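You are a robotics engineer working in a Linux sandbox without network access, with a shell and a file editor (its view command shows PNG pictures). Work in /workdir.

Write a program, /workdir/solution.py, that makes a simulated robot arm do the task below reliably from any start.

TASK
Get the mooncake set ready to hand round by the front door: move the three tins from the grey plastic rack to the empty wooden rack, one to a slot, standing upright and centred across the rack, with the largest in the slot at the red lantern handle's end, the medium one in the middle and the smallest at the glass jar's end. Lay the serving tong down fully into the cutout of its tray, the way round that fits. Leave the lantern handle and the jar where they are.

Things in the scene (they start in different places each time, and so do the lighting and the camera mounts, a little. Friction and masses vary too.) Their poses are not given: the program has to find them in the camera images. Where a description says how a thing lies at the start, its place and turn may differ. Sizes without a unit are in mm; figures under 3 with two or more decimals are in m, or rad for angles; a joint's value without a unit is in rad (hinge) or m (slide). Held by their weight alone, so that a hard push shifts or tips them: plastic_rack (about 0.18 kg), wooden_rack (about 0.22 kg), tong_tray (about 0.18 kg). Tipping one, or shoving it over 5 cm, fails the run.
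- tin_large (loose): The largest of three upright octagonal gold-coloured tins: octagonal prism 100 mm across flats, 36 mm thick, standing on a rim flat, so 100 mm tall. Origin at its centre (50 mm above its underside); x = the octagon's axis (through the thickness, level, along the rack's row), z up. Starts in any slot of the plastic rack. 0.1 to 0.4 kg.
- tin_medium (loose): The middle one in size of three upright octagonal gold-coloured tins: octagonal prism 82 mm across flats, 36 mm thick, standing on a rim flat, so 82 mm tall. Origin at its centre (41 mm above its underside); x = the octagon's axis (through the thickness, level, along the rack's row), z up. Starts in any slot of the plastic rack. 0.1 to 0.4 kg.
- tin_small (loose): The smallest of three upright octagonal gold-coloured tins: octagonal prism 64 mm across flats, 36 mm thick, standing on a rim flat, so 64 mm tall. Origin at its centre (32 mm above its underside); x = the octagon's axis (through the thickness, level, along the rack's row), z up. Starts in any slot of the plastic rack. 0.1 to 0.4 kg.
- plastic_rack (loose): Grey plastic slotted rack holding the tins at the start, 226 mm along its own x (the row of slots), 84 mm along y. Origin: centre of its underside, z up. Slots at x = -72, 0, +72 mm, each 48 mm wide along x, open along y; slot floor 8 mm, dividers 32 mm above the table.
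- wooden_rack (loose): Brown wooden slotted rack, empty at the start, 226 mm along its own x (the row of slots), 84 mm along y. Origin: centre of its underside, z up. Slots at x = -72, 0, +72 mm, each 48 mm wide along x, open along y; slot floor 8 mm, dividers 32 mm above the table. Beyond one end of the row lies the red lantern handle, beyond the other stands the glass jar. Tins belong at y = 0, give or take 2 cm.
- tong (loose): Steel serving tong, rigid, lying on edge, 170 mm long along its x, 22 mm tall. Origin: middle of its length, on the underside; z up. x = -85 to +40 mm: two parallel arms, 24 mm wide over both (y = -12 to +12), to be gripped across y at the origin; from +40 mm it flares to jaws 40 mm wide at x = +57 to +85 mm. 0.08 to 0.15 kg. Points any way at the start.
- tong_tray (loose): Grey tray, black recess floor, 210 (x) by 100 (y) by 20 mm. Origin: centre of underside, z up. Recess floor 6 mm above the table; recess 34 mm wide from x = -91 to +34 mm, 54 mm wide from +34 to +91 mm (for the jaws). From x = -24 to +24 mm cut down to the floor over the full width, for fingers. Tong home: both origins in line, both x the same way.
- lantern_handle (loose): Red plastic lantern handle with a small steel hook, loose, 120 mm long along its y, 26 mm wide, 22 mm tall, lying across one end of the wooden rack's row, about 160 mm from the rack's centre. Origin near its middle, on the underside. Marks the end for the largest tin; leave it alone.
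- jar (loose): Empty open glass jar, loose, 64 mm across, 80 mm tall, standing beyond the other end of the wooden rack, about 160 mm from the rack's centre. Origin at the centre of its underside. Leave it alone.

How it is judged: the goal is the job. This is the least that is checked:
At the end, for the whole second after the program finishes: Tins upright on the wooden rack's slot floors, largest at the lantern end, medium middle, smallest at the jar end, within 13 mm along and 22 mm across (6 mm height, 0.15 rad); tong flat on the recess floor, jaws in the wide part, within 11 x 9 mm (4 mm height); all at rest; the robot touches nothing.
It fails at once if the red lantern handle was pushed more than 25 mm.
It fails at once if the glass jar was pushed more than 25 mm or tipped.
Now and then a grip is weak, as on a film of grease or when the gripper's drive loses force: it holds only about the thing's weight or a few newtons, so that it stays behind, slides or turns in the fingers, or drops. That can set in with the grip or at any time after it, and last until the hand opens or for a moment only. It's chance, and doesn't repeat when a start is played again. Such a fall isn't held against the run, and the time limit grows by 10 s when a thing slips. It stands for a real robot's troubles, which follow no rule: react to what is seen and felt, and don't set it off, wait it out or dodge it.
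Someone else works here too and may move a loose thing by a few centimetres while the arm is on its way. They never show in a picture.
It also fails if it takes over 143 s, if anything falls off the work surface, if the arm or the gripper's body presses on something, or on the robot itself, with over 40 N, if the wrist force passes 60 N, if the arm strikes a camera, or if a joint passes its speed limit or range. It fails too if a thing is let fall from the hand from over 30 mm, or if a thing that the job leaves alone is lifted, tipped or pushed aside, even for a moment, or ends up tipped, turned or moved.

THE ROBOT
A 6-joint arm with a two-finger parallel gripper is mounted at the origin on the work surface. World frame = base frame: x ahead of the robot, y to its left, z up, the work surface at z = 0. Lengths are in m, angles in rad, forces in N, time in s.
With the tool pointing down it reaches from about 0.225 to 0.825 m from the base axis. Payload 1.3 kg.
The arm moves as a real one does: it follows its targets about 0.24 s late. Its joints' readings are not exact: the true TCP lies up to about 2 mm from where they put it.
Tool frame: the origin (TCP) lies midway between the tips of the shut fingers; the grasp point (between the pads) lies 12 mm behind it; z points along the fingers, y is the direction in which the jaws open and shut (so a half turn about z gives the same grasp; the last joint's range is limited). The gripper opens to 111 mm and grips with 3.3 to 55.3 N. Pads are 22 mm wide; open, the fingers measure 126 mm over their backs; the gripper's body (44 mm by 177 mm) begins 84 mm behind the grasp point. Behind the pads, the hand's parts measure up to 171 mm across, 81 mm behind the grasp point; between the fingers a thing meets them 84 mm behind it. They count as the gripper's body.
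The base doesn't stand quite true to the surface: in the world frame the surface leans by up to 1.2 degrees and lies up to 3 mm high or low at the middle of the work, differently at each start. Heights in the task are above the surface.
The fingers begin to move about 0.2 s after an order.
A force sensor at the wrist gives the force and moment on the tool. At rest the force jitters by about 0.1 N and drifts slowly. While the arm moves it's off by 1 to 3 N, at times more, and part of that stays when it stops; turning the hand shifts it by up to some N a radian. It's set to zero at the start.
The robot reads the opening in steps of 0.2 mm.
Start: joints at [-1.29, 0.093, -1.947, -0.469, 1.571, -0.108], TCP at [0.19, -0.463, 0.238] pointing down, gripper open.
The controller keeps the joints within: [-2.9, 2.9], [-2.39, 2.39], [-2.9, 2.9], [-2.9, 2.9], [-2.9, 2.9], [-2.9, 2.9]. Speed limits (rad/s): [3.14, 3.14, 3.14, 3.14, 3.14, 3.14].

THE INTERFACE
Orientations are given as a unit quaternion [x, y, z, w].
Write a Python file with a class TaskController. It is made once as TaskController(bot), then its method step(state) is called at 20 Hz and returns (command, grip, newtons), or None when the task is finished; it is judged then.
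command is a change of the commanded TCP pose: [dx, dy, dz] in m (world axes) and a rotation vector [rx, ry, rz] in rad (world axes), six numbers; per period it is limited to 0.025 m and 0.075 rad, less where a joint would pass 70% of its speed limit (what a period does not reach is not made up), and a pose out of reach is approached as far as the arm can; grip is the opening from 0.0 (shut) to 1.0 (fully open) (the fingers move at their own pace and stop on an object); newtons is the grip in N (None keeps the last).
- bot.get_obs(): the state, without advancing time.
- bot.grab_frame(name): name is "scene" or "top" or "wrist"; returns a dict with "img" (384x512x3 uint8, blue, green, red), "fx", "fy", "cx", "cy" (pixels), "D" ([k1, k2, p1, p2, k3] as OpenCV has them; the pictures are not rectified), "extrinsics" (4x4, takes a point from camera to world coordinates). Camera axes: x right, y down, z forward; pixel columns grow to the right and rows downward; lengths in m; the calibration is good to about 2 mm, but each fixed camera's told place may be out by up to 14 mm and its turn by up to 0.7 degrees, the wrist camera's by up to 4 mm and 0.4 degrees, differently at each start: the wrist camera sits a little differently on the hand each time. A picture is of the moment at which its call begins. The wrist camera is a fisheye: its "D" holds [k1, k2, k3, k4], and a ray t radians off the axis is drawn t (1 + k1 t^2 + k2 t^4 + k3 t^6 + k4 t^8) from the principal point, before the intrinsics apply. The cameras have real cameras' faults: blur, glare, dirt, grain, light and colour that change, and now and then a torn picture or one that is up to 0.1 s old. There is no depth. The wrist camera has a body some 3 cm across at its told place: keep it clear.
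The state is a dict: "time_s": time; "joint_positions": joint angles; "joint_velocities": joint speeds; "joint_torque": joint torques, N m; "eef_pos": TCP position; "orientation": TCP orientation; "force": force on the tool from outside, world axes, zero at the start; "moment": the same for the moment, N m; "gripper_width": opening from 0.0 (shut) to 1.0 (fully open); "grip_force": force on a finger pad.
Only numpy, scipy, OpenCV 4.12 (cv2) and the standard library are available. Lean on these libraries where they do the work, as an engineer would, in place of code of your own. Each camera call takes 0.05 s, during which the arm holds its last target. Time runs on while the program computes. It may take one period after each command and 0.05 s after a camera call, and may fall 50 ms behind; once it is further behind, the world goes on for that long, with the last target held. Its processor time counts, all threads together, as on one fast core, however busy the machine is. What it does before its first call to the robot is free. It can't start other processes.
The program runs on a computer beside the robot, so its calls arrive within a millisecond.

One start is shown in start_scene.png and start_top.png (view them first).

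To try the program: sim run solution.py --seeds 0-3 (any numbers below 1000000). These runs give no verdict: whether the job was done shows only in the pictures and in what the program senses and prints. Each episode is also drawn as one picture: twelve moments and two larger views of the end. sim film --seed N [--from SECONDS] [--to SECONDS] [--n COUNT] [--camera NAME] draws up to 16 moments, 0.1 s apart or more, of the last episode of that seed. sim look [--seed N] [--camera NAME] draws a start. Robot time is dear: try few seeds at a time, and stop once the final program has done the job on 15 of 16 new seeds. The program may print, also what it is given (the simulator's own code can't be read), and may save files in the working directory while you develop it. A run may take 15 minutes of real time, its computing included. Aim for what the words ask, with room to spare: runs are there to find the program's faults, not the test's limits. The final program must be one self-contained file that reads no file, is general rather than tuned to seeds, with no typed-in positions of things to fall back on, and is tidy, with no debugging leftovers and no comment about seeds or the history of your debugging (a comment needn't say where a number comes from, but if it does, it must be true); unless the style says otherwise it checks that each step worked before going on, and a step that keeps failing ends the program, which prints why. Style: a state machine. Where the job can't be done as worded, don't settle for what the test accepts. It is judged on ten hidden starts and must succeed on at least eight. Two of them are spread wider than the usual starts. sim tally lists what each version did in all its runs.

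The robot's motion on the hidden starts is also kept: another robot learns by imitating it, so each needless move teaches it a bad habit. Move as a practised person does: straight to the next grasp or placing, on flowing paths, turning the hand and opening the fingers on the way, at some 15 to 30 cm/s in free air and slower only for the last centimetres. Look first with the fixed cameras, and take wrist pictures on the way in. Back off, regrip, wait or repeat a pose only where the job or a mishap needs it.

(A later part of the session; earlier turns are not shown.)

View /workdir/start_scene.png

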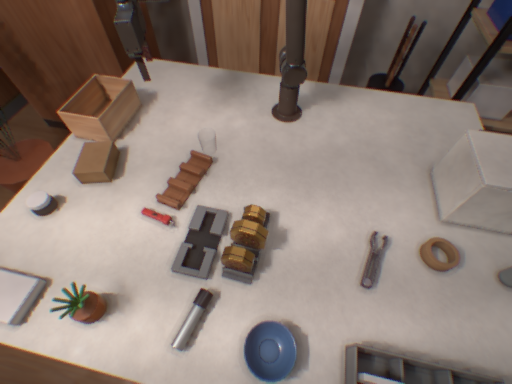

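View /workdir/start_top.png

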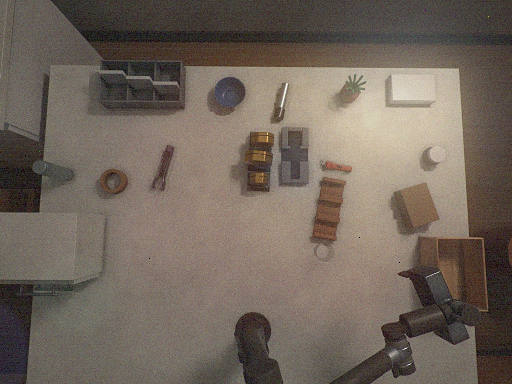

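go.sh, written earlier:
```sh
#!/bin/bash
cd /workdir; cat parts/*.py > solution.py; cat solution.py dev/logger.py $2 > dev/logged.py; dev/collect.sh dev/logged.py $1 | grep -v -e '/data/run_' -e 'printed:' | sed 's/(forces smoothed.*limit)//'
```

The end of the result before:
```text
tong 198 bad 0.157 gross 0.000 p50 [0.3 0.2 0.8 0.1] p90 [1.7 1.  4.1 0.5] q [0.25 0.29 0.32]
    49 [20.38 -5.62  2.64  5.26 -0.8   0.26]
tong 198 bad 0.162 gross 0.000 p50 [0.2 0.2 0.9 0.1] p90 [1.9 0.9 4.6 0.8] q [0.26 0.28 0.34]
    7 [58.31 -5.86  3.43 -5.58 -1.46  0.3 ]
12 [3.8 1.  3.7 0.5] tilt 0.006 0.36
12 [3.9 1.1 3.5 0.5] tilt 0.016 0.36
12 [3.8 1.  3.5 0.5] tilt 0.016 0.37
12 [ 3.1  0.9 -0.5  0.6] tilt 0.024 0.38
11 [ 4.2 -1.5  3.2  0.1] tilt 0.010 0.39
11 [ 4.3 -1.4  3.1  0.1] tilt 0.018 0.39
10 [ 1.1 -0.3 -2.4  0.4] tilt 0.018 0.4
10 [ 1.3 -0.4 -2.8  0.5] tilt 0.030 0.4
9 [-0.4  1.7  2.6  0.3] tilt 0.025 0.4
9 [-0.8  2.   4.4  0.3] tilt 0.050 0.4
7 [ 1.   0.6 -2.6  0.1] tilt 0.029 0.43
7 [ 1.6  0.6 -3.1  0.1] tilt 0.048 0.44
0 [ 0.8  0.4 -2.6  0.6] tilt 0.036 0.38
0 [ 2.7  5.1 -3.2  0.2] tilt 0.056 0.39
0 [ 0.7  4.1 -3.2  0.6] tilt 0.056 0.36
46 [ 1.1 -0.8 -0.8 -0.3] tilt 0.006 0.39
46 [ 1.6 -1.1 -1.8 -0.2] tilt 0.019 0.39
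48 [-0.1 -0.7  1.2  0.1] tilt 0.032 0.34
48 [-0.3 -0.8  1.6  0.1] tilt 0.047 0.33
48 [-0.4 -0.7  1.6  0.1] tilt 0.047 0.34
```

```bash
cd /workdir && cat > /tmp/e.py <<'E'
import sys,re; sys.path.insert(0,'dev'); from ed import sub
sub('a_geom','chroma=1.0, upright_edges=True):','chroma=1.0, top_only=False):',
'''        keep &= upright_edges | (np.abs(t[:, 2]) < 0.5)
''','''        self.outline = p[keep][::5]
        if top_only:
            keep &= (p[:, 2] > p[:, 2].max() - 3 * MM) & (np.abs(t[:, 2]) < 0.5)
''','''    return Model(parts, 2.5 * MM, upright_edges=False)''','''    return Model(parts, 2.5 * MM, top_only=True)      # its lower edges do not show against the tray's black floor''')
sub('c_coarse','0.7 * model.points[::4]','0.7 * model.outline')
sub('e_plan','abs(yaw_of(error)) < 0.1 and tilt_of(T) < 0.06','abs(yaw_of(error)) < 0.1 and abs(T[2, 0]) < 0.06')
sub('f_ctrl','self.held.model.points[::5]','self.held.model.outline',
'''        self.vain_looks = 0
''','''        self.vain_looks = 0
        self.knocked = []                   # things that a mishap has put out of place, and that are yet to be found
        self.fell_by_rack = False
''','''        name, arm, world = self.job.name, self.arm, self.world
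        near =''','''        name, arm, world = self.knocked[0] if self.knocked else self.job.name, self.arm, self.world
        near =''','''            if is_home(world, name, T):
                self.todo.remove(name)
            return State.CHOOSE
''','''            if is_home(world, name, T):
                self.todo.remove(name)
            if self.knocked:
                self.knocked.pop(0)
            else:
                self.fell_by_rack = name in self.todo and np.linalg.norm((T - world.poses[WOOD])[:2, 3]) < 0.16
                self.knocked = self.knocked_over(view, hand)
                self.todo += self.knocked
            return State.FIND if self.knocked else State.CHOOSE
''','''    # ------------------------------------------------------------ moving
''','''    def knocked_over(self, view, hand):
        """The things next to the present one that were put in place, but are no longer there."""
        world, knocked = self.world, []
        for name in (*TIN_SIZE, TONG):
            apart = np.linalg.norm((world.poses[name] - world.poses[self.job.name])[:2, 3])
            if name not in self.todo and name != self.job.name and apart < 0.13:
                track = Track(MODELS[name], world.poses[name])
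                track.follow(view, hand + world.solids(without=[name]))
                if track.agreement < 0.23 or not is_home(world, name, track.T):
                    print(f"{self.arm.time:.1f} s: the {name} seems to have been knocked out of place.")
                    knocked.append(name)
        return knocked

    # ------------------------------------------------------------ moving
''','''            if job.support:
                self.todo.remove(job.name)
''','''            if job.support == WOOD and self.fell_by_rack:
                return State.FIND       # from higher up, to see its neighbours as well
            if job.support:
                self.todo.remove(job.name)
''')
E
python3 /tmp/e.py; cat parts/*.py > solution.py; python3 -m pyflakes solution.py; cat > dev/t25.py <<'E'
from lib import *
for s in (7,9,10,11,12):
    for e in events(s):
        if e[0]=='frame' and e[1]=='wrist': fr=e
        if e[0]=='fallen':
            v=View(fr[3],True); v.camera=e[2]; st=fr[2]; T=tool(st); w=st['gripper_width']*.111
            hand=[(f,T@pose((0,k*w/2,0))) for k,f in FINGERS.items()]+[(HAND_BODY,T)]
            W=World(e[5],None); W.poses[e[4]]=e[3][0]
            for n in (*TIN_SIZE,TONG):
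                d=np.linalg.norm((W.poses[n]-e[3][0])[:2,3])
                if n!=e[4] and is_home(W,n,W.poses[n]) and d<.16:
                    tr=Track(MODELS[n],W.poses[n]); tr.follow(v,hand+W.solids([n])); print(s,e[4],'->',n,'%.2f'%d,'q %.2f'%tr.agreement,is_home(W,n,tr.T),show(np.linalg.inv(W.poses[n])@tr.T))
E
cd dev; python3 t25.py
```

```text
7 medium tin -> large tin 0.13 q 0.33 True [ 0.6  1.8 -2.1 -0. ]
7 medium tin -> small tin 0.15 q 0.26 False [-5.6  4.1 18.2  1.1]
9 medium tin -> large tin 0.13 q 0.23 False [-3.2 -3.   7.8 -1.5]
9 medium tin -> small tin 0.13 q 0.26 True [-2.4 -0.  -0.6 -0.1]
10 medium tin -> large tin 0.09 q 0.35 True [ 0.4  0.2 -0.   0.5]
10 medium tin -> small tin 0.06 q 0.30 True [ 8.9 -0.5 -3.6 -0.2]
11 medium tin -> large tin 0.05 q 0.33 True [-6.7  1.2 -1.1  2.5]
11 medium tin -> small tin 0.09 q 0.27 True [-1.2 -0.2  2.1 -1.3]
12 large tin -> tong 0.15 q 0.00 True [ 0. -0.  0. -0.]
12 medium tin -> large tin 0.07 q 0.00 True [ 0.  0.  0. -0.]
12 medium tin -> small tin 0.07 q 0.29 True [ 0.9  1.3 -1.1  0.2]
```

```bash
cd /workdir; sed -i 's/apart < 0.13/apart < 0.12/' parts/f_ctrl.py; cd dev; export OPENBLAS_NUM_THREADS=1; cat > t26.py <<'E'
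from lib import *
from multiprocessing import Pool
top=MODELS[TONG]; full=Model(top.prisms,2.5*MM); k=np.abs(full.tangents[:,2])<.5; full.points,full.tangents=full.points[k],full.tangents[k]
def run(s):
    F=[f for f in fits(s) if f['state']=='REACH' and f['name']==TONG]; F=[f for f in F if f['t']<F[0]['t']+3]; T0=F[-1]['T']; out=[]
    for f in F[:4]:
        v=mkview(f); oth=f['hand']+World(f['poses'],None).solids([TONG]); r=[]
        for m in (full,top):
            tr=Track(m,nudged(T0,(.015,-.015,0),(0,0,.1))); tr.follow(v,oth)
            o=best_fit(v,m,half_turned(tr.T),oth,.021,.1,resting(.008),2)[1]
            r+=[tr.agreement,tr.agreement-o,np.linalg.norm((tr.T-T0)[:2,3])*1000]
        out.append([s,f['tool'][2,3]]+r)
    return out
with Pool(4) as P: R=np.array(sum(P.map(run,(0,46,48,49,6,5,4,7,9,10,11,12)),[]))
print(R[::2].round(2)); print(np.percentile(R,[0,10,50],0).round(2))
E
python3 t26.py
```

```text
[[ 0.    0.11  0.3   0.17  0.7   0.3   0.15  1.01]
 [ 0.    0.1   0.3   0.14  0.84  0.29  0.11  1.68]
 [46.    0.2   0.26  0.09  2.65  0.26  0.09  3.53]
 [46.    0.17  0.24  0.09  3.97  0.24  0.07  4.5 ]
 [48.    0.22  0.28  0.09  1.61  0.31  0.13  3.61]
 [48.    0.2   0.29  0.11  2.63  0.32  0.15  1.6 ]
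 [49.    0.11  0.29  0.13  0.56  0.29  0.15  0.37]
 [49.    0.11  0.31  0.16  1.    0.31  0.16  1.  ]
 [ 6.    0.14  0.31  0.13  2.76  0.3   0.1   3.07]
 [ 6.    0.12  0.25  0.1   1.52  0.3   0.14  1.34]
 [ 5.    0.13  0.27  0.11  0.54  0.26  0.11  3.54]
 [ 5.    0.09  0.29  0.15  0.33  0.29  0.14  1.22]
 [ 4.    0.15  0.33  0.21  0.85  0.31  0.15  3.69]
 [ 4.    0.1   0.35  0.17  0.21  0.35  0.17  1.21]
 [ 7.    0.13  0.28  0.12  1.22  0.31  0.14  1.6 ]
 [ 7.    0.11  0.32  0.16  1.01  0.33  0.14  0.25]
 [ 9.    0.13  0.29  0.15  0.21  0.32  0.19  1.86]
 [ 9.    0.11  0.28  0.14  1.16  0.33  0.19  0.29]
 [10.    0.14  0.32  0.09  1.79  0.28  0.06  4.35]
 [10.    0.12  0.33  0.14  1.33  0.32  0.14  1.96]
 [11.    0.14  0.28  0.12  6.22  0.29  0.12  5.63]
 [11.    0.14  0.27  0.11  1.23  0.27  0.12  0.71]
 [12.    0.23  0.25  0.09  5.53  0.27  0.11  2.29]
 [12.    0.21  0.27  0.13  3.93  0.29  0.14  1.27]]
[[0.   0.07 0.21 0.06 0.04 0.22 0.06 0.2 ]
 [4.   0.1  0.25 0.09 0.3  0.26 0.1  0.35]
 [9.5  0.13 0.29 0.13 1.26 0.3  0.14 1.48]]
```

```bash
cd /workdir/dev; cat > t27.py <<'E'
from lib import *
for e in events(12):
    if e[0]=='frame' and e[1]=='wrist': fr=e
    if e[0]=='fallen' and e[4]=='large tin':
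        v=View(fr[3],True); v.camera=e[2]; W=World(e[5],None); W.poses[e[4]]=e[3][0]
        print(refine(v,MODELS[TONG],W.poses[TONG],W.solids([TONG]),resting(.008))[1], show(W.poses[TONG]),show(W.poses[TRAY]))
        cv2.imwrite('../pics/a.png',draw(fr[3]['img'],v,W.solids(),3))
E
python3 t27.py
```

View /workdir/pics/a.png

```text
0.020595497314821593 [470.7 147.9   4.3   1.3] [469.1 146.6   1.4   0.8]
```

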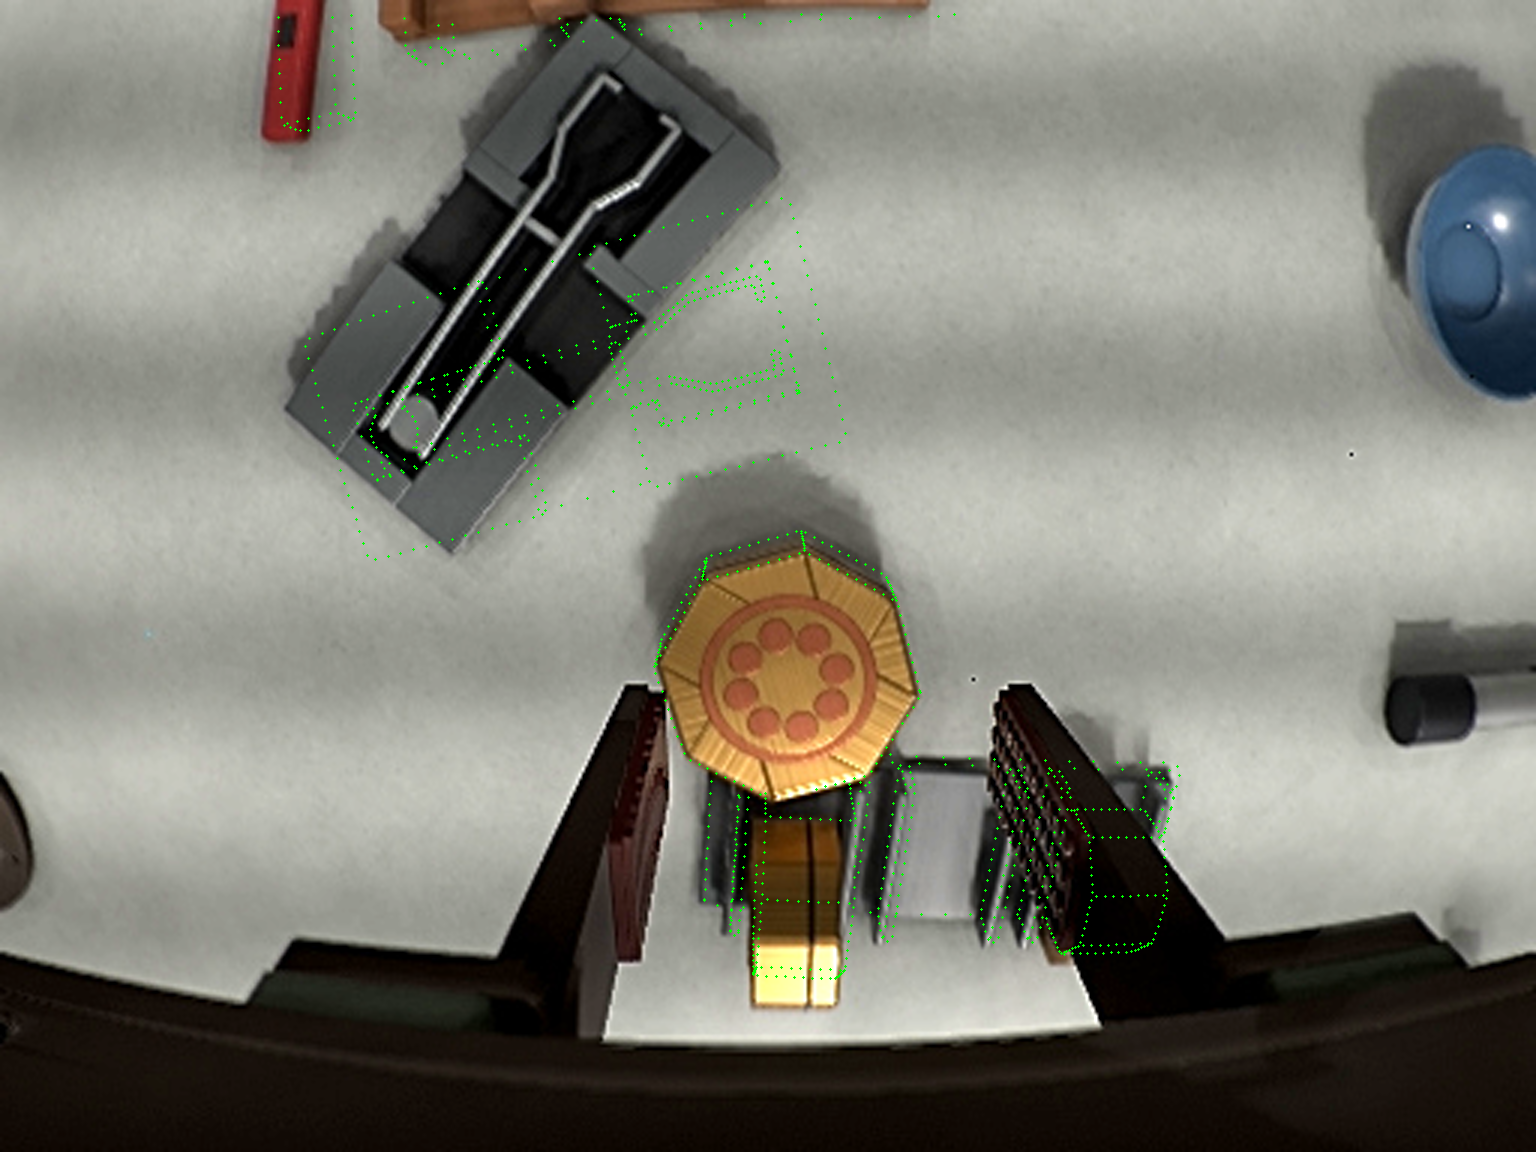

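```bash
cd /workdir && cat > /tmp/e.py <<'E'
import sys,re; sys.path.insert(0,'dev'); from ed import sub
sub('f_ctrl','for name in (*TIN_SIZE, TONG):','for name in TIN_SIZE:','The things next to the present one that were put in place, but are no longer there.','The tins next to the present thing that were put in their slots, but no longer stand there.',
'# things that a mishap has put out of place, and that are yet to be found','# tins that a mishap has put out of place, and that are yet to be found')
sub('d_arm','''            rival = best_fit(view, self.model, self.T, others, 54 * MM, 0.3, freedom, 4)''','''            in_doubt = self.misses > 1 or self.pictures > 3 and self.agreement < 0.23
            rival = best_fit(view, self.model, self.T, others, 54 * MM, 0.75 if in_doubt else 0.3, freedom, 4)''')
E
python3 /tmp/e.py; dev/go.sh 12 dev/slide.py; python3 dev/ends.py 12
```

View /workdir/pics/a.png

```text
seed 12: ran (21.49 s, 2.79 s of it while the program computed)
  peaks : {'wrist_N': 2.87, 'joint_speed': 0.46}
    LOOSEN tong 6.1
    6.4 s: the tong slipped out of the fingers.
    8.2 s: the tong is not clearly in view.
    10.3 s: the tong is not clearly in view.
    12.1 s: the tong is not clearly in view.
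    14.0 s: the tong is not clearly in view.
    15.8 s: the tong is not clearly in view.
    17.7 s: the tong is not clearly in view.
    Giving up: the tong is not clearly in view (7 times).
    reach@0.0 grip@4.4 carry@4.8 find@6.4 done@19.5 todo ['tong', 'large tin', 'small tin', 'medium tin']
seed 12 drawn, picture: /workdir/pics/film_77_12.png
1 run
```

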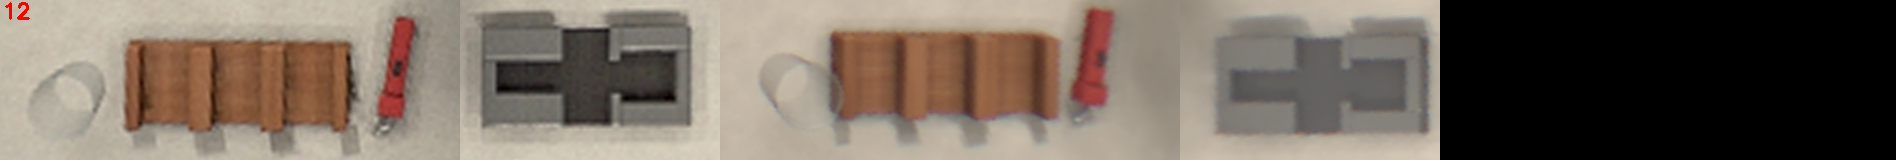

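```bash
cd /workdir/dev; python3 t23.py 12;  python3 tr.py 12 4.7 6.6 | cut -c1-150 | awk '/hand|fit/ || NR%2==0'
```

View /workdir/pics/a.png

```text
8.2 tong [561.8 -72.3   7.5  69.5] [0. 0. 1.] 0.16
10.3 tong [ 339.   -25.4   -7.  -126.4] [0. 0. 1.] 0.16
12.1 tong [340.  -51.3   0.3  46.6] [0. 0. 1.] 0.19
14.0 tong [ 340.3  -30.    11.3 -126.5] [0. 0. 1.] 0.16
15.8 tong [353.7 -45.1  29.4  48.1] [0. 0. 1.] 0.19
17.7 tong [ 352.7  -38.8    5.  -132.8] [0. 0. 1.] 0.16
19.5 tong [340.7 -51.1   2.   46.6] [0. 0. 1.] 0.18
4.79 GRIP [ 502.9 -268.1    8.7  127.5] [ 500.5 -265.6    5.4  127.4] tr [-0.9 -4.3  3.5] F [1.  0.7 0.1] w25.1 g0 1ms
4.89 CARRY [ 502.9 -268.1   16.2  127.5] [ 500.6 -265.6    5.4  127.4] tr [-5.7 -1.5  2.9] F [ 1.   0.6 -0.1] w23.9 g22 11ms
4.99 CARRY [ 502.6 -263.2   33.6  126. ] [ 500.7 -265.6    5.5  127.5] tr [-4.9 -1.6  2.2] F [ 1.1  0.7 -0.7] w23.9 g22 10ms
5.09 CARRY [ 502.1 -254.4   58.6  123.4] [ 500.3 -265.5    6.   127.4] tr [-5.  -1.5  1.3] F [ 1.2  0.1 -2.5] w23.9 g22 10ms
5.19 CARRY [ 501.7 -247.8   82.6  121.3] [ 499.3 -265.4   17.4  126.1] tr [-5.5 -1.5  0.1] F [ 0.3  1.1 -2.5] w23.9 g22 11ms
5.29 CARRY [ 501.5 -243.9  101.7  120.1] [ 499.4 -264.1   37.8  124.4] tr [-6.  -2.7 -0.9] F [ 1.   0.2 -1.6] w23.9 g22 10ms
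      5.34 hand [-2.   0.3  3.1] [-0.07 -0.   -1.  ] q 0.40 0
5.34 CARRY [ 500.8 -233.5  116.8  117. ] [ 501.3 -259.1   48.7  123.5] tr [-6.  -2.9 -1.3] F [ 1.4  0.5 -1.8] w23.9 g22 44ms
5.49 CARRY [ 499.9 -218.2  126.8  112.3] [ 503.7 -249.1   80.   121.4] tr [-5.7 -3.1 -1.7] F [ 1.4  0.3 -1.6] w23.9 g22 10ms
5.59 CARRY [ 498.6 -198.7  133.6  106.4] [ 502.  -241.9   97.3  118.7] tr [-5.6 -3.1 -1.8] F [ 1.  -0.3 -1.9] w23.9 g22 10ms
5.69 CARRY [ 497.4 -179.3  137.7  100.4] [ 501.5 -233.3  113.9  114.7] tr [-5.6 -3.3 -1.8] F [ 0.1 -1.  -2.6] w23.9 g22 9ms
5.79 CARRY [ 496.2 -159.8  140.3   94.5] [ 504.5 -215.5  127.1  110. ] tr [-5.4 -3.5 -1.7] F [ 1.9  0.5 -0.6] w23.9 g22 7ms
      5.84 hand [-2.4  0.3  2.7] [-0.06 -0.   -1.  ] q 0.36 0
5.84 CARRY [ 495.3 -146.7  140.7   90.5] [ 504.1 -206.2  130.9  107.4] tr [-5.2 -3.6 -1.6] F [ 1.8 -0.5 -0.9] w23.9 g22 47ms
5.99 CARRY [ 494.1 -127.2  141.5   84.6] [ 502.8 -178.6  138.5   99.4] tr [-4.8 -3.7 -1.4] F [ 1.3 -0.4 -1.4] w23.9 g22 9ms
6.09 CARRY [ 492.9 -107.7  141.5   78.6] [ 501.4 -161.5  140.8   94.3] tr [-4.6 -3.7 -1.3] F [ 1.2 -0.7 -0.2] w23.9 g22 8ms
6.19 CARRY [491.7 -88.3 141.5  72.7] [ 499.4 -143.9  141.9   88.7] tr [-4.4 -3.8 -1.2] F [ 0.8  0.1 -1.2] w23.9 g22 8ms
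6.29 CARRY [490.5 -68.8 141.5  66.8] [ 497.1 -125.   141.8   82.7] tr [-4.2 -3.8 -1.2] F [ 0.   0.2 -1.2] w23.9 g22 8ms
      6.34 hand [-2.4  0.3  3.1] [-0.06 -0.   -1.  ] q 0.34 0
6.34 CARRY [489.6 -55.6 141.5  62.7] [ 497.1 -115.2  142.6   79.7] tr [-4.1 -3.9 -1.1] F [ 1.3 -0.  -0.1] w24.3 g0 40ms
6.49 FIND [488.7 -41.  141.5  58.3] [496.  -87.3 143.6  71.5] tr [-3.8 -4.  -1. ] F [ 1.7 -0.7  0.1] w7.3 g0 1ms
6.59 FIND [488.2 -32.9 141.5  55.8] [494.6 -70.5 143.5  66.4] tr [-3.4 -3.9 -0.8] F [ 0.7 -0.3 -0.7] w0.9 g0 1ms
```

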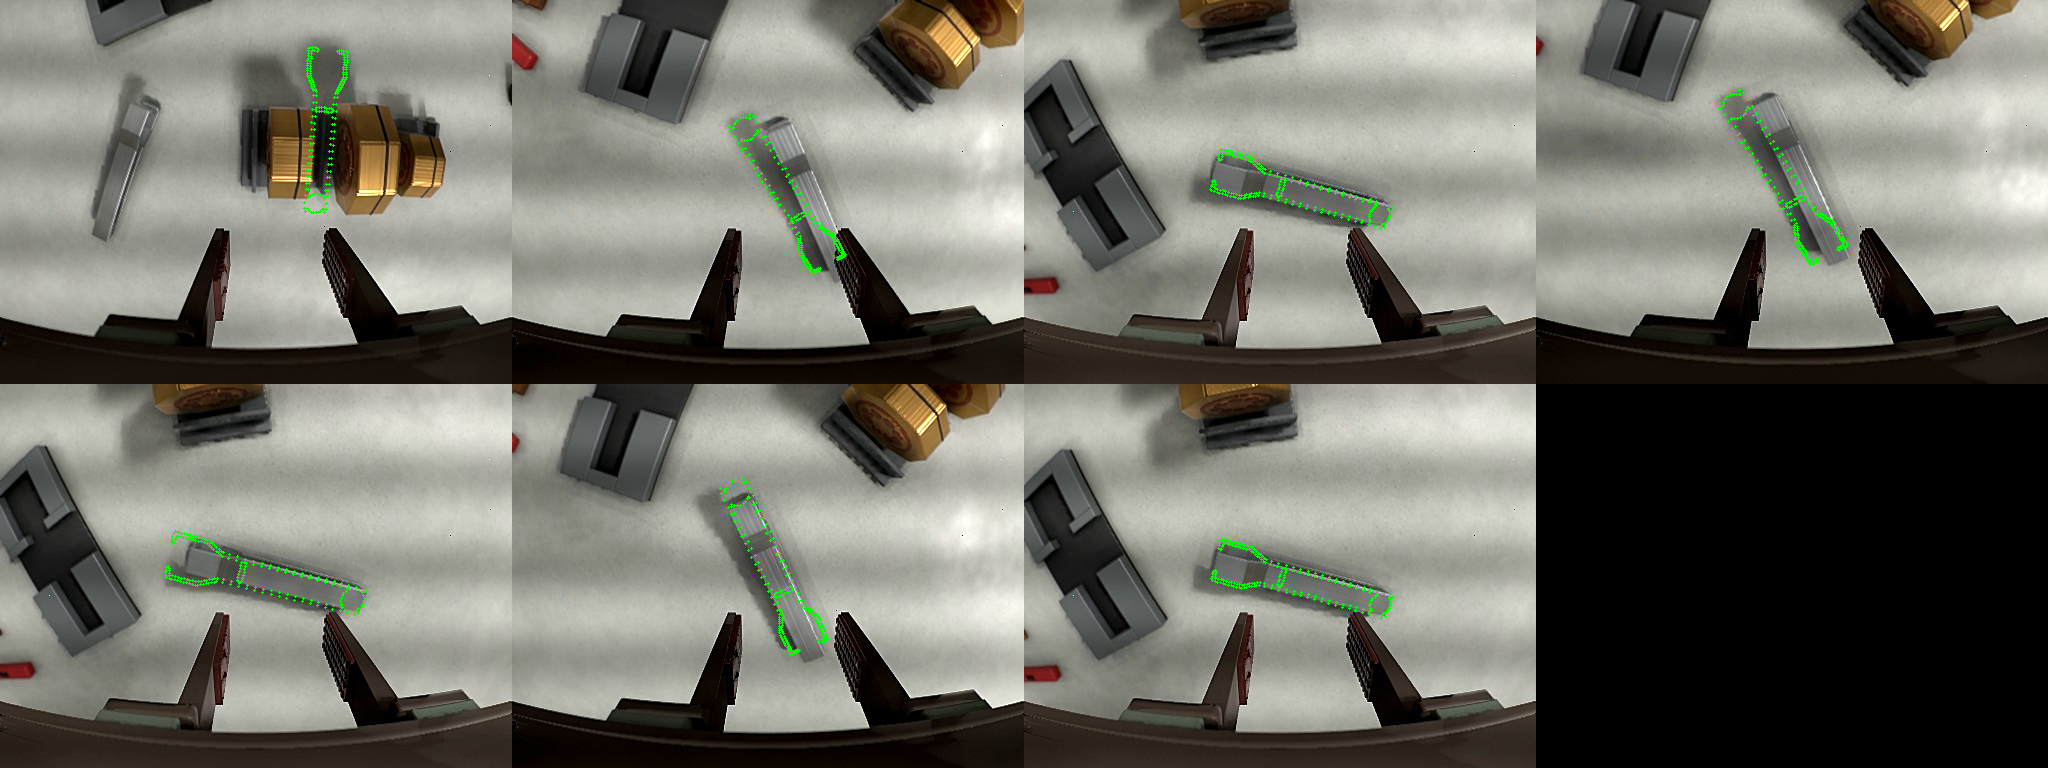

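```bash
cd /workdir; sed "s/FRACTION={.*/FRACTION={'medium tin':0.97}/; s/+0.0006/+0.002/" dev/slide.py > dev/slide2.py; dev/go.sh 12 dev/slide2.py; python3 dev/ends.py 12; cp pics/a.png pics/b.png; python3 dev/t23.py 12
```

View /workdir/pics/a.png

View /workdir/pics/b.png

```text
seed 12: ran (64.18 s, 1.73 s of it while the program computed)
  peaks : {'wrist_N': 8.53, 'joint_speed': 0.49}
    LOOSEN medium tin 30.6
    31.0 s: the medium tin slipped out of the fingers.
    32.5 s: the large tin seems to have been knocked out of place.
    reach@0.0 grip@4.4 carry@4.8 set_d@8.5 relea@9.5 check@9.7 reach@9.9 grip@12.5 carry@12.9 set_d@16.1 relea@17.1 check@17.4 reach@17.5 grip@20.7 carry@21.1 set_d@24.1 relea@25.1 check@25.4 reach@25.5 grip@28.3 carry@28.7 find@31.0 reach@33.9 grip@37.0 carry@37.4 set_d@39.9 relea@40.7 check@40.9 reach@41.1 grip@43.7 carry@44.1 set_d@46.7 relea@47.8 check@48.0 reach@48.2 grip@51.4 carry@51.8 set_d@54.5 relea@55.5 check@55.7 find@55.9 reach@56.9 grip@59.4 carry@59.9 set_d@60.9 relea@61.8 check@62.1 leave@62.2 done@62.8 todo []
seed 12 drawn, picture: /workdir/pics/film_78_12.png
1 run
32.5 medium tin [532.  344.2  41.8 162.7] [-0.95  0.05  0.3 ] 0.31
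33.9 medium tin [460.4 339.8  55.  171.9] [-0.25  0.05  0.97] 0.3
56.9 medium tin [545.9 327.3  49.1  -9.4] [0. 0. 1.] 0.36
```

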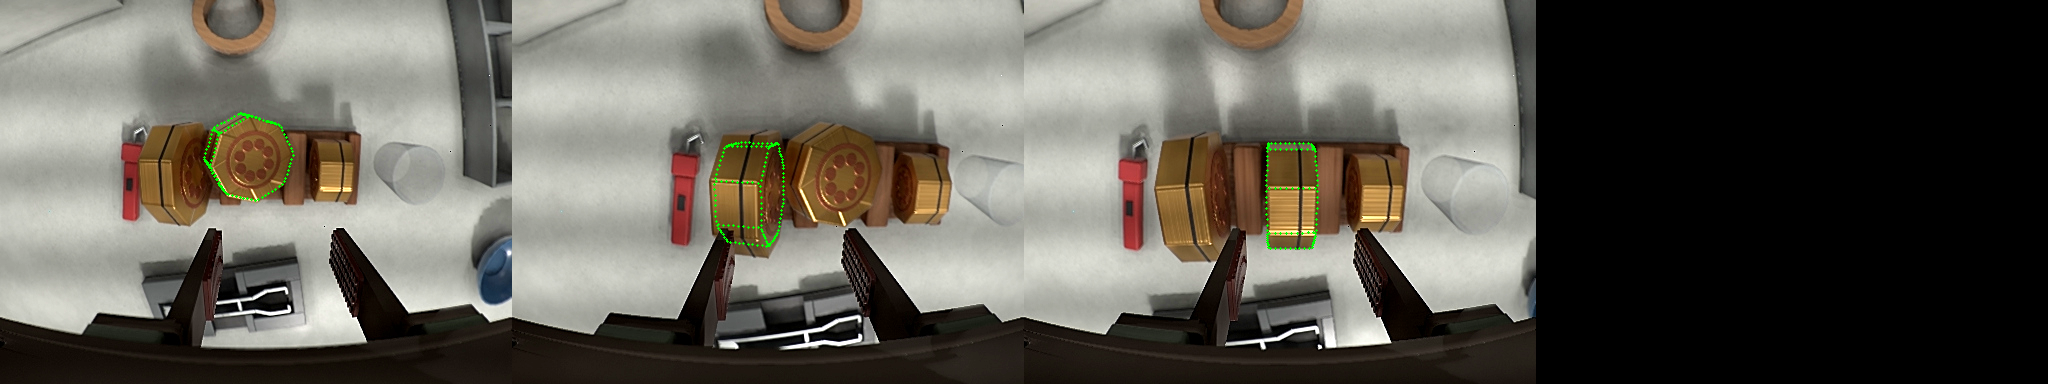

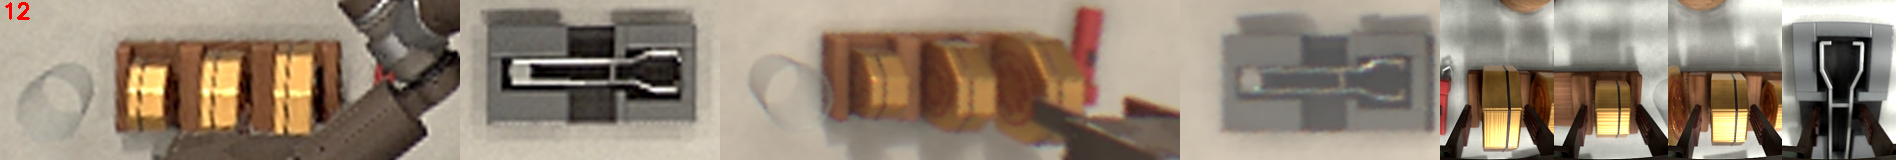

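```bash
cd /workdir && cat > /tmp/e.py <<'E'
import sys,re; sys.path.insert(0,'dev'); from ed import sub
s=open('parts/f_ctrl.py').read()
a=s.index('    def reach(self'); b=s.index('    def grip(')
s=s[:a]+'''    def reach(self, fresh):
        job, arm, world = self.job, self.arm, self.world
        if fresh:
            self.track, self.votes = Track(MODELS[job.name], job.start), 0.0
            self.goal = coordinates(job.start @ job.grasp)
            arm.forces.clear()
        still_useful = arm.reference[2] > self.goal[2] + 8 * MM or not self.track.steady()
        if still_useful and self.in_sight(self.track.T) and self.picture_due():
            view, hand = self.wrist_view()
            others = hand + world.solids(without=[job.name])
            self.track.follow(view, others, tilt=0.08 * is_askew(job.start))
            if job.name == TONG and self.track.pictures < 4 and self.tong_is_reversed(view, others):
                return self.retry("the tong points the other way", State.CHOOSE)
            world.move(job.name, self.track.T)
            self.goal = coordinates(self.track.T @ job.grasp, self.goal[3])
            if self.track.steady() and is_home(world, job.name, self.track.T):
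                self.todo.remove(job.name)      # it has settled into its place by itself
                return State.CHOOSE
        if np.linalg.norm((arm.reference - self.start)[:2]) > 0.03 or self.elapsed > 0.8:
            self.opening = job.opening
        arrived = self.close_in()
        if np.linalg.norm(arm.push()) > BUMP:
            arm.halt()
            return self.retry(f"the hand bumped into something on its way to the {job.name}", State.FIND)
        if arrived:
            return State.GRIP
        if self.elapsed > 12 or self.track.misses > 6:
            return self.retry(f"the {job.name} is not where it was expected", State.FIND)

'''+s[b:]
s=s.replace('''    def load_points(self):''','''    def close_in(self):
        """Steers to the grasp, going down round the thing only when lined up; returns whether it is time to grip."""
        job, arm, goal = self.job, self.arm, self.goal.copy()
        jaws = tool_pose(goal)[:3, 1]       # where they slope, the way in runs along the thing's faces
        goal[:2] -= jaws[:2] * jaws[2] / (1 - jaws[2] ** 2) * np.clip(arm.reference[2] - goal[2], 0, 45 * MM)
        slack = min((job.opening - job.width) / 2, 12 * MM)
        soon, now = self.misalignment(goal, 0.02, 0.5)
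        lowest = None
        if self.track.steady() and soon < 10 * MM and arm.opening > job.opening - 3 * MM:
            rim = apply(self.track.T, self.track.model.corners)[:, 2].max() + 12 * MM
            lined_up = soon < 0.6 * slack and now < 2.1 * slack - 8 * MM
            lowest = goal[2] if lined_up or arm.reference[2] < rim - 3 * MM else rim
        self.travel(goal, hand_points(job.opening), lowest, cruise=0.11)
        return (lowest == goal[2] and soon < 3.5 * MM
                and arm.reference[2] < goal[2] + 2 * MM and arm.actual[2] < goal[2] + 8 * MM)

    def load_points(self):''')
s=s.replace('''    def knocked_over(self''','''    def tong_is_reversed(self, view, others):
        """Weighs the tong's two directions, and turns its pose round if the pictures so far favour the other."""
        turned = half_turned(self.track.T)
        turned, agreement = best_fit(view, MODELS[TONG], turned, others, 21 * MM, 0.1, resting(8 * MM), 2)
        self.votes += agreement - self.track.agreement
        if self.votes > 0.1 and self.track.agreement > 0:
            self.world.poses[TONG] = turned
            return True
        return False

    def knocked_over(self''')
a=s.index('    def pose_in_hand'); b=s.index('    def carry(')
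pih=s[a:b]; s=s[:a]+s[b:]
s=s.replace('    def holding(self):',pih+'    def holding(self):')
s=s.replace('''        if self.track.steady() and (is_home(world, job.name, T) if job.support else True):
            settled = np.abs(rotvec_between(job.destination(world), T)[:2]).max() < 0.1
            world.poses[job.name] = nudged(T, turn=-rotvec_between(job.destination(world), T) * (1, 1, 0)) if settled else T
''','''        if self.track.steady() and (job.support is None or is_home(world, job.name, T)):
            lean = rotvec_between(job.destination(world), T) * (1, 1, 0)
            world.poses[job.name] = nudged(T, turn=-lean) if np.abs(lean).max() < 0.1 else T
''')
s=s.replace('''            arm.halt()
            self.velocity[:] = 0
''','''            arm.halt()
''')
s=s.replace('''        if arm.squeeze < 0.4 * GRIP_FORCE and np.linalg.norm((arm.tool @ self.held.T - self.picked_at)[:3, 3]) < 8 * MM:
''','''        if arm.squeeze < 0.4 * GRIP_FORCE and self.carried() < 8 * MM:
''').replace('''            if slid > 10 * MM and np.linalg.norm((load - self.picked_at)[:3, 3]) < 10 * MM:''','''            if slid > 10 * MM and self.carried() < 10 * MM:''')
s=s.replace('''            load = arm.tool @ self.held.T
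''','').replace('[(self.held.model, load)]','[(self.held.model, arm.tool @ self.held.T)]')
s=s.replace('''    def lost(self, how):''','''    def carried(self):
        """How far the held thing has come from where it lay."""
        return np.linalg.norm((self.arm.tool @ self.held.T - self.picked_at)[:3, 3])

    def lost(self, how):''')
s=s.replace('''        self.fell_by_rack = False
''','''        self.fell_by_rack = False           # whether the last thing to go astray lay next to the wooden rack
''').replace('''        self.vain_looks = 0
        self.knocked''','''        self.vain_looks = 0                 # how often the present search has looked without success
        self.knocked''')
s=s.replace('''        self.job = plan(''','''        self.job = plan(''')
open('parts/f_ctrl.py','w').write(s)
E
python3 /tmp/e.py; cat parts/*.py > solution.py; python3 -m pyflakes solution.py; awk 'length>120{print FILENAME":"FNR": "$0}' parts/*.py; for n in $(grep -oP '^\s*def \K\w+|^[A-Z_]+(?= =)' solution.py | sort -u); do c=$(grep -cw $n solution.py); [ $c -lt 2 ] && echo single $n; done
```

```text
parts/b_vision.py:164:     return max([fit] + [refine(view, model, T, others, freedom, rough=False) for T in guesses], key=lambda option: option[1])
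parts/c_coarse.py:90:         scores.append(fft.irfft2(sum(spectrum * fft.rfft2(cues[cue] * free) for cue, spectrum in SPECTRA[name].items())))
parts/c_coarse.py:160:                 found[tin], fit = refine(view, MODELS[tin], found[tin], others, (4 * MM, 6 * MM, 0, 0, 0, 0.03), rack[:3, :3])
parts/d_arm.py:114:         self.reference[3] = np.clip(self.reference[3], *(base_angle(self.reference) + LAST_JOINT_LIMIT * np.array([-1, 1])))
parts/e_plan.py:41:     """How far the hand must turn for a job, with a heavy charge for what is in its way; infinite if it can't be done."""
parts/f_ctrl.py:148:         """Heads for a place above the goal, over whatever is in the way, and there down to `lowest` unless it is None."""
single back_off
single carry
single choose
single release
single set_down
single survey
```

```bash
cd /workdir && cat > /tmp/e.py <<'E'
import sys,re; sys.path.insert(0,'dev'); from ed import sub
sub('b_vision','''    return max([fit] + [refine(view, model, T, others, freedom, rough=False) for T in guesses], key=lambda option: option[1])''',
'''    fits = [fit] + [refine(view, model, T, others, freedom, rough=False) for T in guesses]
    return max(fits, key=lambda option: option[1])''')
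sub('c_coarse','''        scores.append(fft.irfft2(sum(spectrum * fft.rfft2(cues[cue] * free) for cue, spectrum in SPECTRA[name].items())))''',
'''        product = sum(spectrum * fft.rfft2(cues[cue] * free) for cue, spectrum in SPECTRA[name].items())
        scores.append(fft.irfft2(product))''',
'''others, (4 * MM, 6 * MM, 0, 0, 0, 0.03), rack[:3, :3])''','''others, play, rack[:3, :3])''',
'''in the order whose edges fit best."""
    options = []''','''in the order whose edges fit best."""
    options, play = [], (4 * MM, 6 * MM, 0, 0, 0, 0.03)''')
sub('d_arm','''        self.reference[3] = np.clip(self.reference[3], *(base_angle(self.reference) + LAST_JOINT_LIMIT * np.array([-1, 1])))''',
'''        base = base_angle(self.reference)
        self.reference[3] = np.clip(self.reference[3], base - LAST_JOINT_LIMIT, base + LAST_JOINT_LIMIT)''',
'''"""Takes in a reading. The trim is what the hand does beyond a delayed, lagging copy of the commands."""''',
'''"""Takes in a reading.

        `expected` is where an ideal arm, late and lagging, would be if it followed the commands sent, and if it
        followed the reference. The trim is what the real hand does beyond the first, and is taken off the commands.
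        """''')
sub('e_plan','''with a heavy charge for what is in its way; infinite if it can't be done.''','''with a heavy charge if it is obstructed; infinite if it can't be done.''')
sub('f_ctrl','''"""Heads for a place above the goal, over whatever is in the way, and there down to `lowest` unless it is None."""''',
'''"""Heads for above the goal, over whatever is in the way, and there down to `lowest` unless that is None."""''',
'''            return self.retry(f"the arm cannot take the {self.todo[0]} as it lies", State.DONE, 0)''','''            print(f"Giving up: the arm cannot take the {self.todo[0]} as it lies.")
            return State.DONE''',
'''"""Each state's method sets `velocity` and `opening`, and returns the next state, or None to stay."""''',
'''"""Each state has a method of its name, which sets `velocity` and `opening` and returns the next state, or None.

    Its argument `fresh` is true on entering the state.
    """''')
E
python3 /tmp/e.py; cat parts/*.py > solution.py; python3 -m pyflakes solution.py; awk 'length>120{print FNR}' solution.py; grep -n -i -e seed -e debug solution.py; sim run solution.py --seeds 100-103
```

```text
seed 100: ran (31.59 s, 0.24 s of it while the program computed)
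  peaks (forces smoothed over 0.04 s; joint_speed as a share of its limit): {'wrist_N': 4.91, 'joint_speed': 0.31}
seed 101: ran (28.65 s, 0.2 s of it while the program computed)
  peaks (forces smoothed over 0.04 s; joint_speed as a share of its limit): {'wrist_N': 6.59, 'joint_speed': 0.24}
seed 102: ran (27.74 s, 0.19 s of it while the program computed)
  peaks (forces smoothed over 0.04 s; joint_speed as a share of its limit): {'wrist_N': 7.34, 'joint_speed': 0.36}; upsets: ['tong was moved 26 mm at 12.0 s']
seed 103: ran (44.38 s, 0.63 s of it while the program computed)
  peaks (forces smoothed over 0.04 s; joint_speed as a share of its limit): {'wrist_N': 7.5, 'joint_speed': 0.37}; upsets: ['tong was moved 18 mm at 2.7 s']
  printed:
    28.7 s: the tong does not lie as it should.
seed 100 drawn, picture: /workdir/pics/film_82_100.png
seed 101 drawn, picture: /workdir/pics/film_82_101.png
seed 102 drawn, picture: /workdir/pics/film_82_102.png
seed 103 drawn, picture: /workdir/pics/film_82_103.png
4 run
```

View /workdir/pics/film_82_103.png

```bash
cd /workdir; sim film --seed 103 --from 25.5 --to 34 --n 16 --camera wrist; sim film --help
```

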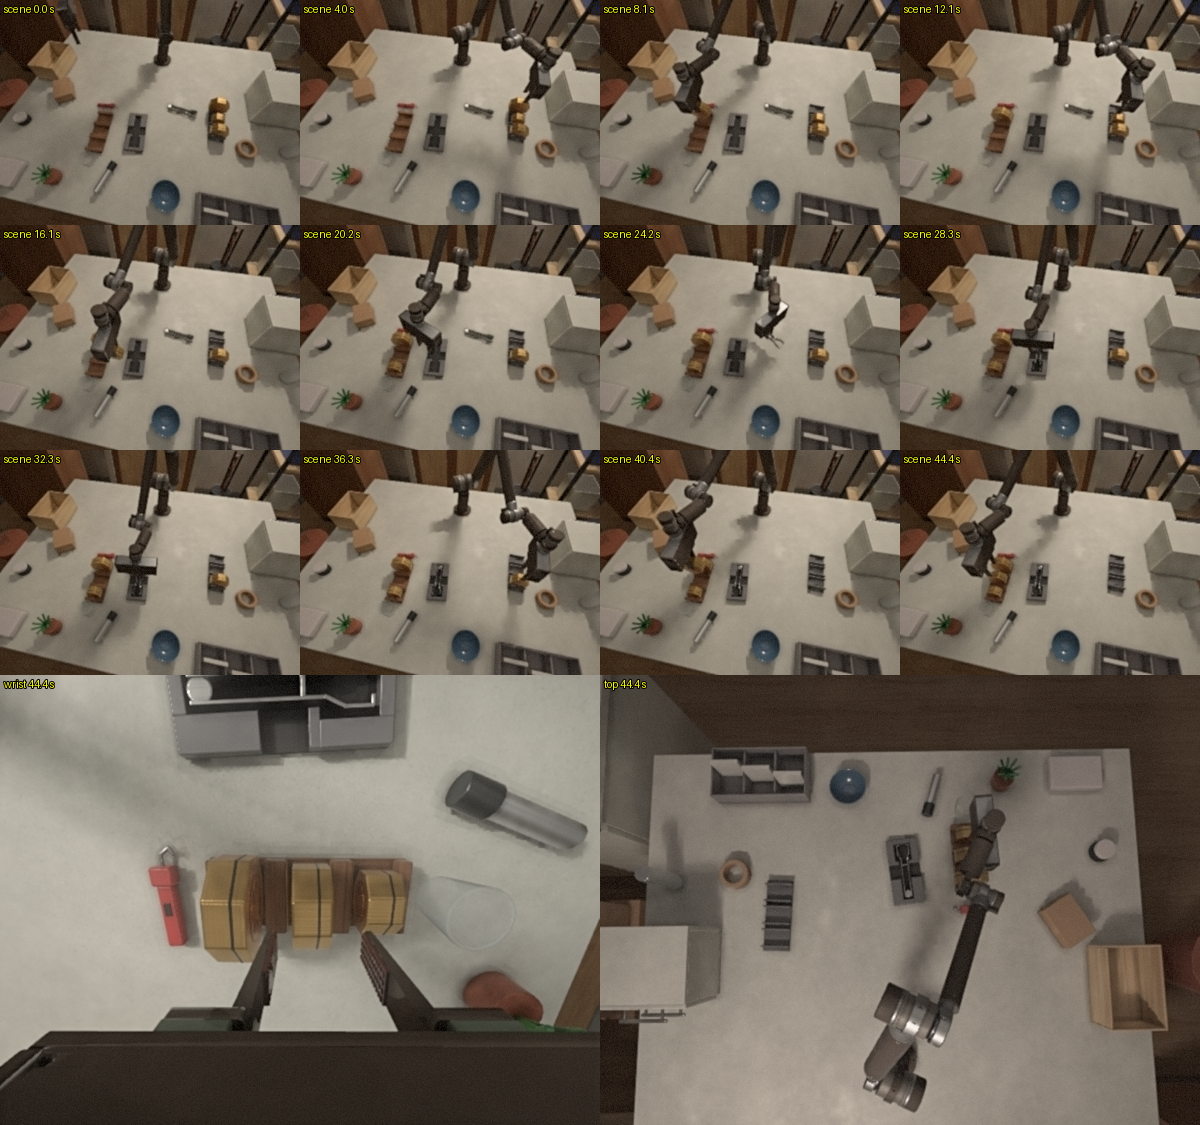

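```text
picture: /workdir/pics/part_0_103.png
usage: sim film [-h] [--seed SEED] [--from START] [--to STOP] [--n N]
                [--camera CAMERA]

options:
  -h, --help       show this help message and exit
  --seed SEED
  --from START
  --to STOP
  --n N
  --camera CAMERA
```

View /workdir/pics/part_0_103.png

```bash
cd /workdir; dev/go.sh 103; python3 dev/tr.py 103 25 34 f | cut -c1-140
```

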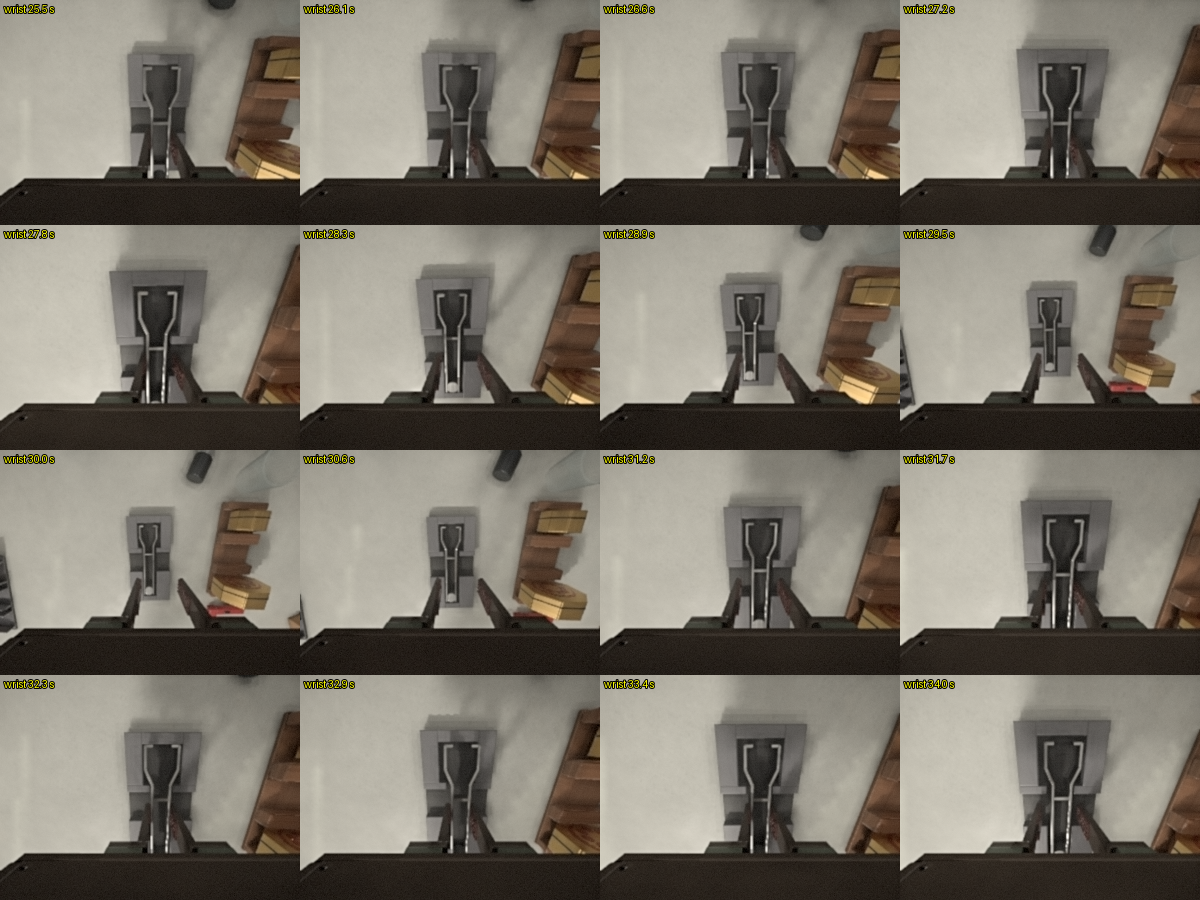

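```text
seed 103: ran (43.87 s, 0.77 s of it while the program computed)
  peaks : {'wrist_N': 7.64, 'joint_speed': 0.37}; upsets: ['tong was moved 18 mm at 2.8 s']
    28.1 s: the tong does not lie as it should.
    reach@0.0 grip@4.7 carry@5.1 set_d@8.2 relea@9.3 check@9.6 reach@9.7 grip@13.3 carry@13.7 set_d@17.4 relea@18.5 check@18.8 reach@18.9 grip@23.0 carry@23.4 set_d@25.7 relea@26.8 check@27.1 find@28.1 reach@29.1 grip@30.7 carry@31.1 set_d@32.1 relea@33.1 check@33.3 reach@33.5 grip@36.5 carry@36.9 set_d@40.5 relea@41.5 check@41.7 leave@41.9 done@42.5 todo []
seed 103 drawn, picture: /workdir/pics/film_83_103.png
1 run
      25.13 hand [5.9 0.  1. ] [-0.05  0.   -1.  ] q 0.37 0
      25.13 fit CARRY tong [588.1 -49.   -0.2   4.7] q 0.39 173ms
      25.28 hand [5.9 0.  1. ] [-0.05  0.   -1.  ] q 0.42 0
      25.28 fit CARRY tong [588.  -48.9   0.3   5.1] q 0.38 131ms
      25.43 hand [6.1 0.  0.8] [-0.06  0.   -1.  ] q 0.42 0
      25.43 fit CARRY tong [588.  -49.    0.4   5.2] q 0.39 7ms
      25.58 hand [6.1 0.  0.8] [-0.06  0.   -1.  ] q 0.44 0
      25.58 fit CARRY tong [587.8 -49.    0.5   5.3] q 0.39 11ms
      25.73 hand [6.1 0.  0.9] [-0.06  0.   -1.  ] q 0.45 0
      25.73 fit CARRY tong [587.8 -48.9   0.9   5.4] q 0.38 7ms
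      27.08 fit CHECK tong [588.1 -50.2   3.8   5.1] q 0.41 163ms
      27.23 fit CHECK tong [587.6 -41.3   3.6   5.1] q 0.40 155ms
      27.38 fit CHECK tong [584.6 -38.4   2.4   6. ] q 0.40 160ms
      27.53 fit CHECK tong [584.8 -38.2   3.    5.8] q 0.42 139ms
      27.68 fit CHECK tong [584.5 -38.1   3.9   5.8] q 0.42 11ms
      27.83 fit CHECK tong [584.5 -38.    4.2   5.8] q 0.42 15ms
      27.98 fit CHECK tong [584.2 -37.9   4.1   5.7] q 0.42 15ms
      29.08 fallen [582.9 -37.7   1.8   5.7] [0. 0. 1.] q 0.39
      29.57 fit REACH tong [583.  -37.7   2.1   5.7] q 0.39 148ms
      29.72 fit REACH tong [583.2 -37.7   2.7   5.7] q 0.39 167ms
      29.87 fit REACH tong [582.9 -38.1   0.8   5.8] q 0.39 143ms
      30.02 fit REACH tong [583.  -38.3   1.    5.8] q 0.40 128ms
      30.17 fit REACH tong [583.1 -38.2   2.6   5.8] q 0.40 16ms
      30.32 fit REACH tong [583.2 -38.3   2.9   5.7] q 0.40 16ms
      31.27 hand [4.5 0.2 3.4] [-0.06  0.   -1.  ] q 0.43 0
      31.27 fit CARRY tong [583.9 -36.9   0.9   5.9] q 0.38 175ms
      31.42 hand [4.7 0.3 3.8] [-0.07  0.   -1.  ] q 0.44 0
      31.42 fit CARRY tong [583.9 -36.9   0.8   5.8] q 0.39 167ms
      31.57 hand [4.5 0.3 3.8] [-0.06  0.   -1.  ] q 0.44 0
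      31.57 fit CARRY tong [584.1 -36.9   1.1   5.9] q 0.37 111ms
      31.72 hand [4.7 0.3 4. ] [-0.07  0.   -1.  ] q 0.45 0
      31.72 fit CARRY tong [583.5 -36.8   0.3   6. ] q 0.38 167ms
      31.87 hand [4.7 0.3 4. ] [-0.07  0.   -1.  ] q 0.44 0
      31.87 fit CARRY tong [583.4 -36.8   0.7   5.9] q 0.40 11ms
      32.02 hand [4.7 0.3 4. ] [-0.07  0.   -1.  ] q 0.44 0
      32.02 fit CARRY tong [583.5 -36.8   0.8   5.9] q 0.41 7ms
      33.32 fit CHECK tong [584.2 -37.    3.7   5.7] q 0.41 147ms
      33.47 fit CHECK tong [584.8 -37.3   2.8   6. ] q 0.41 148ms
```

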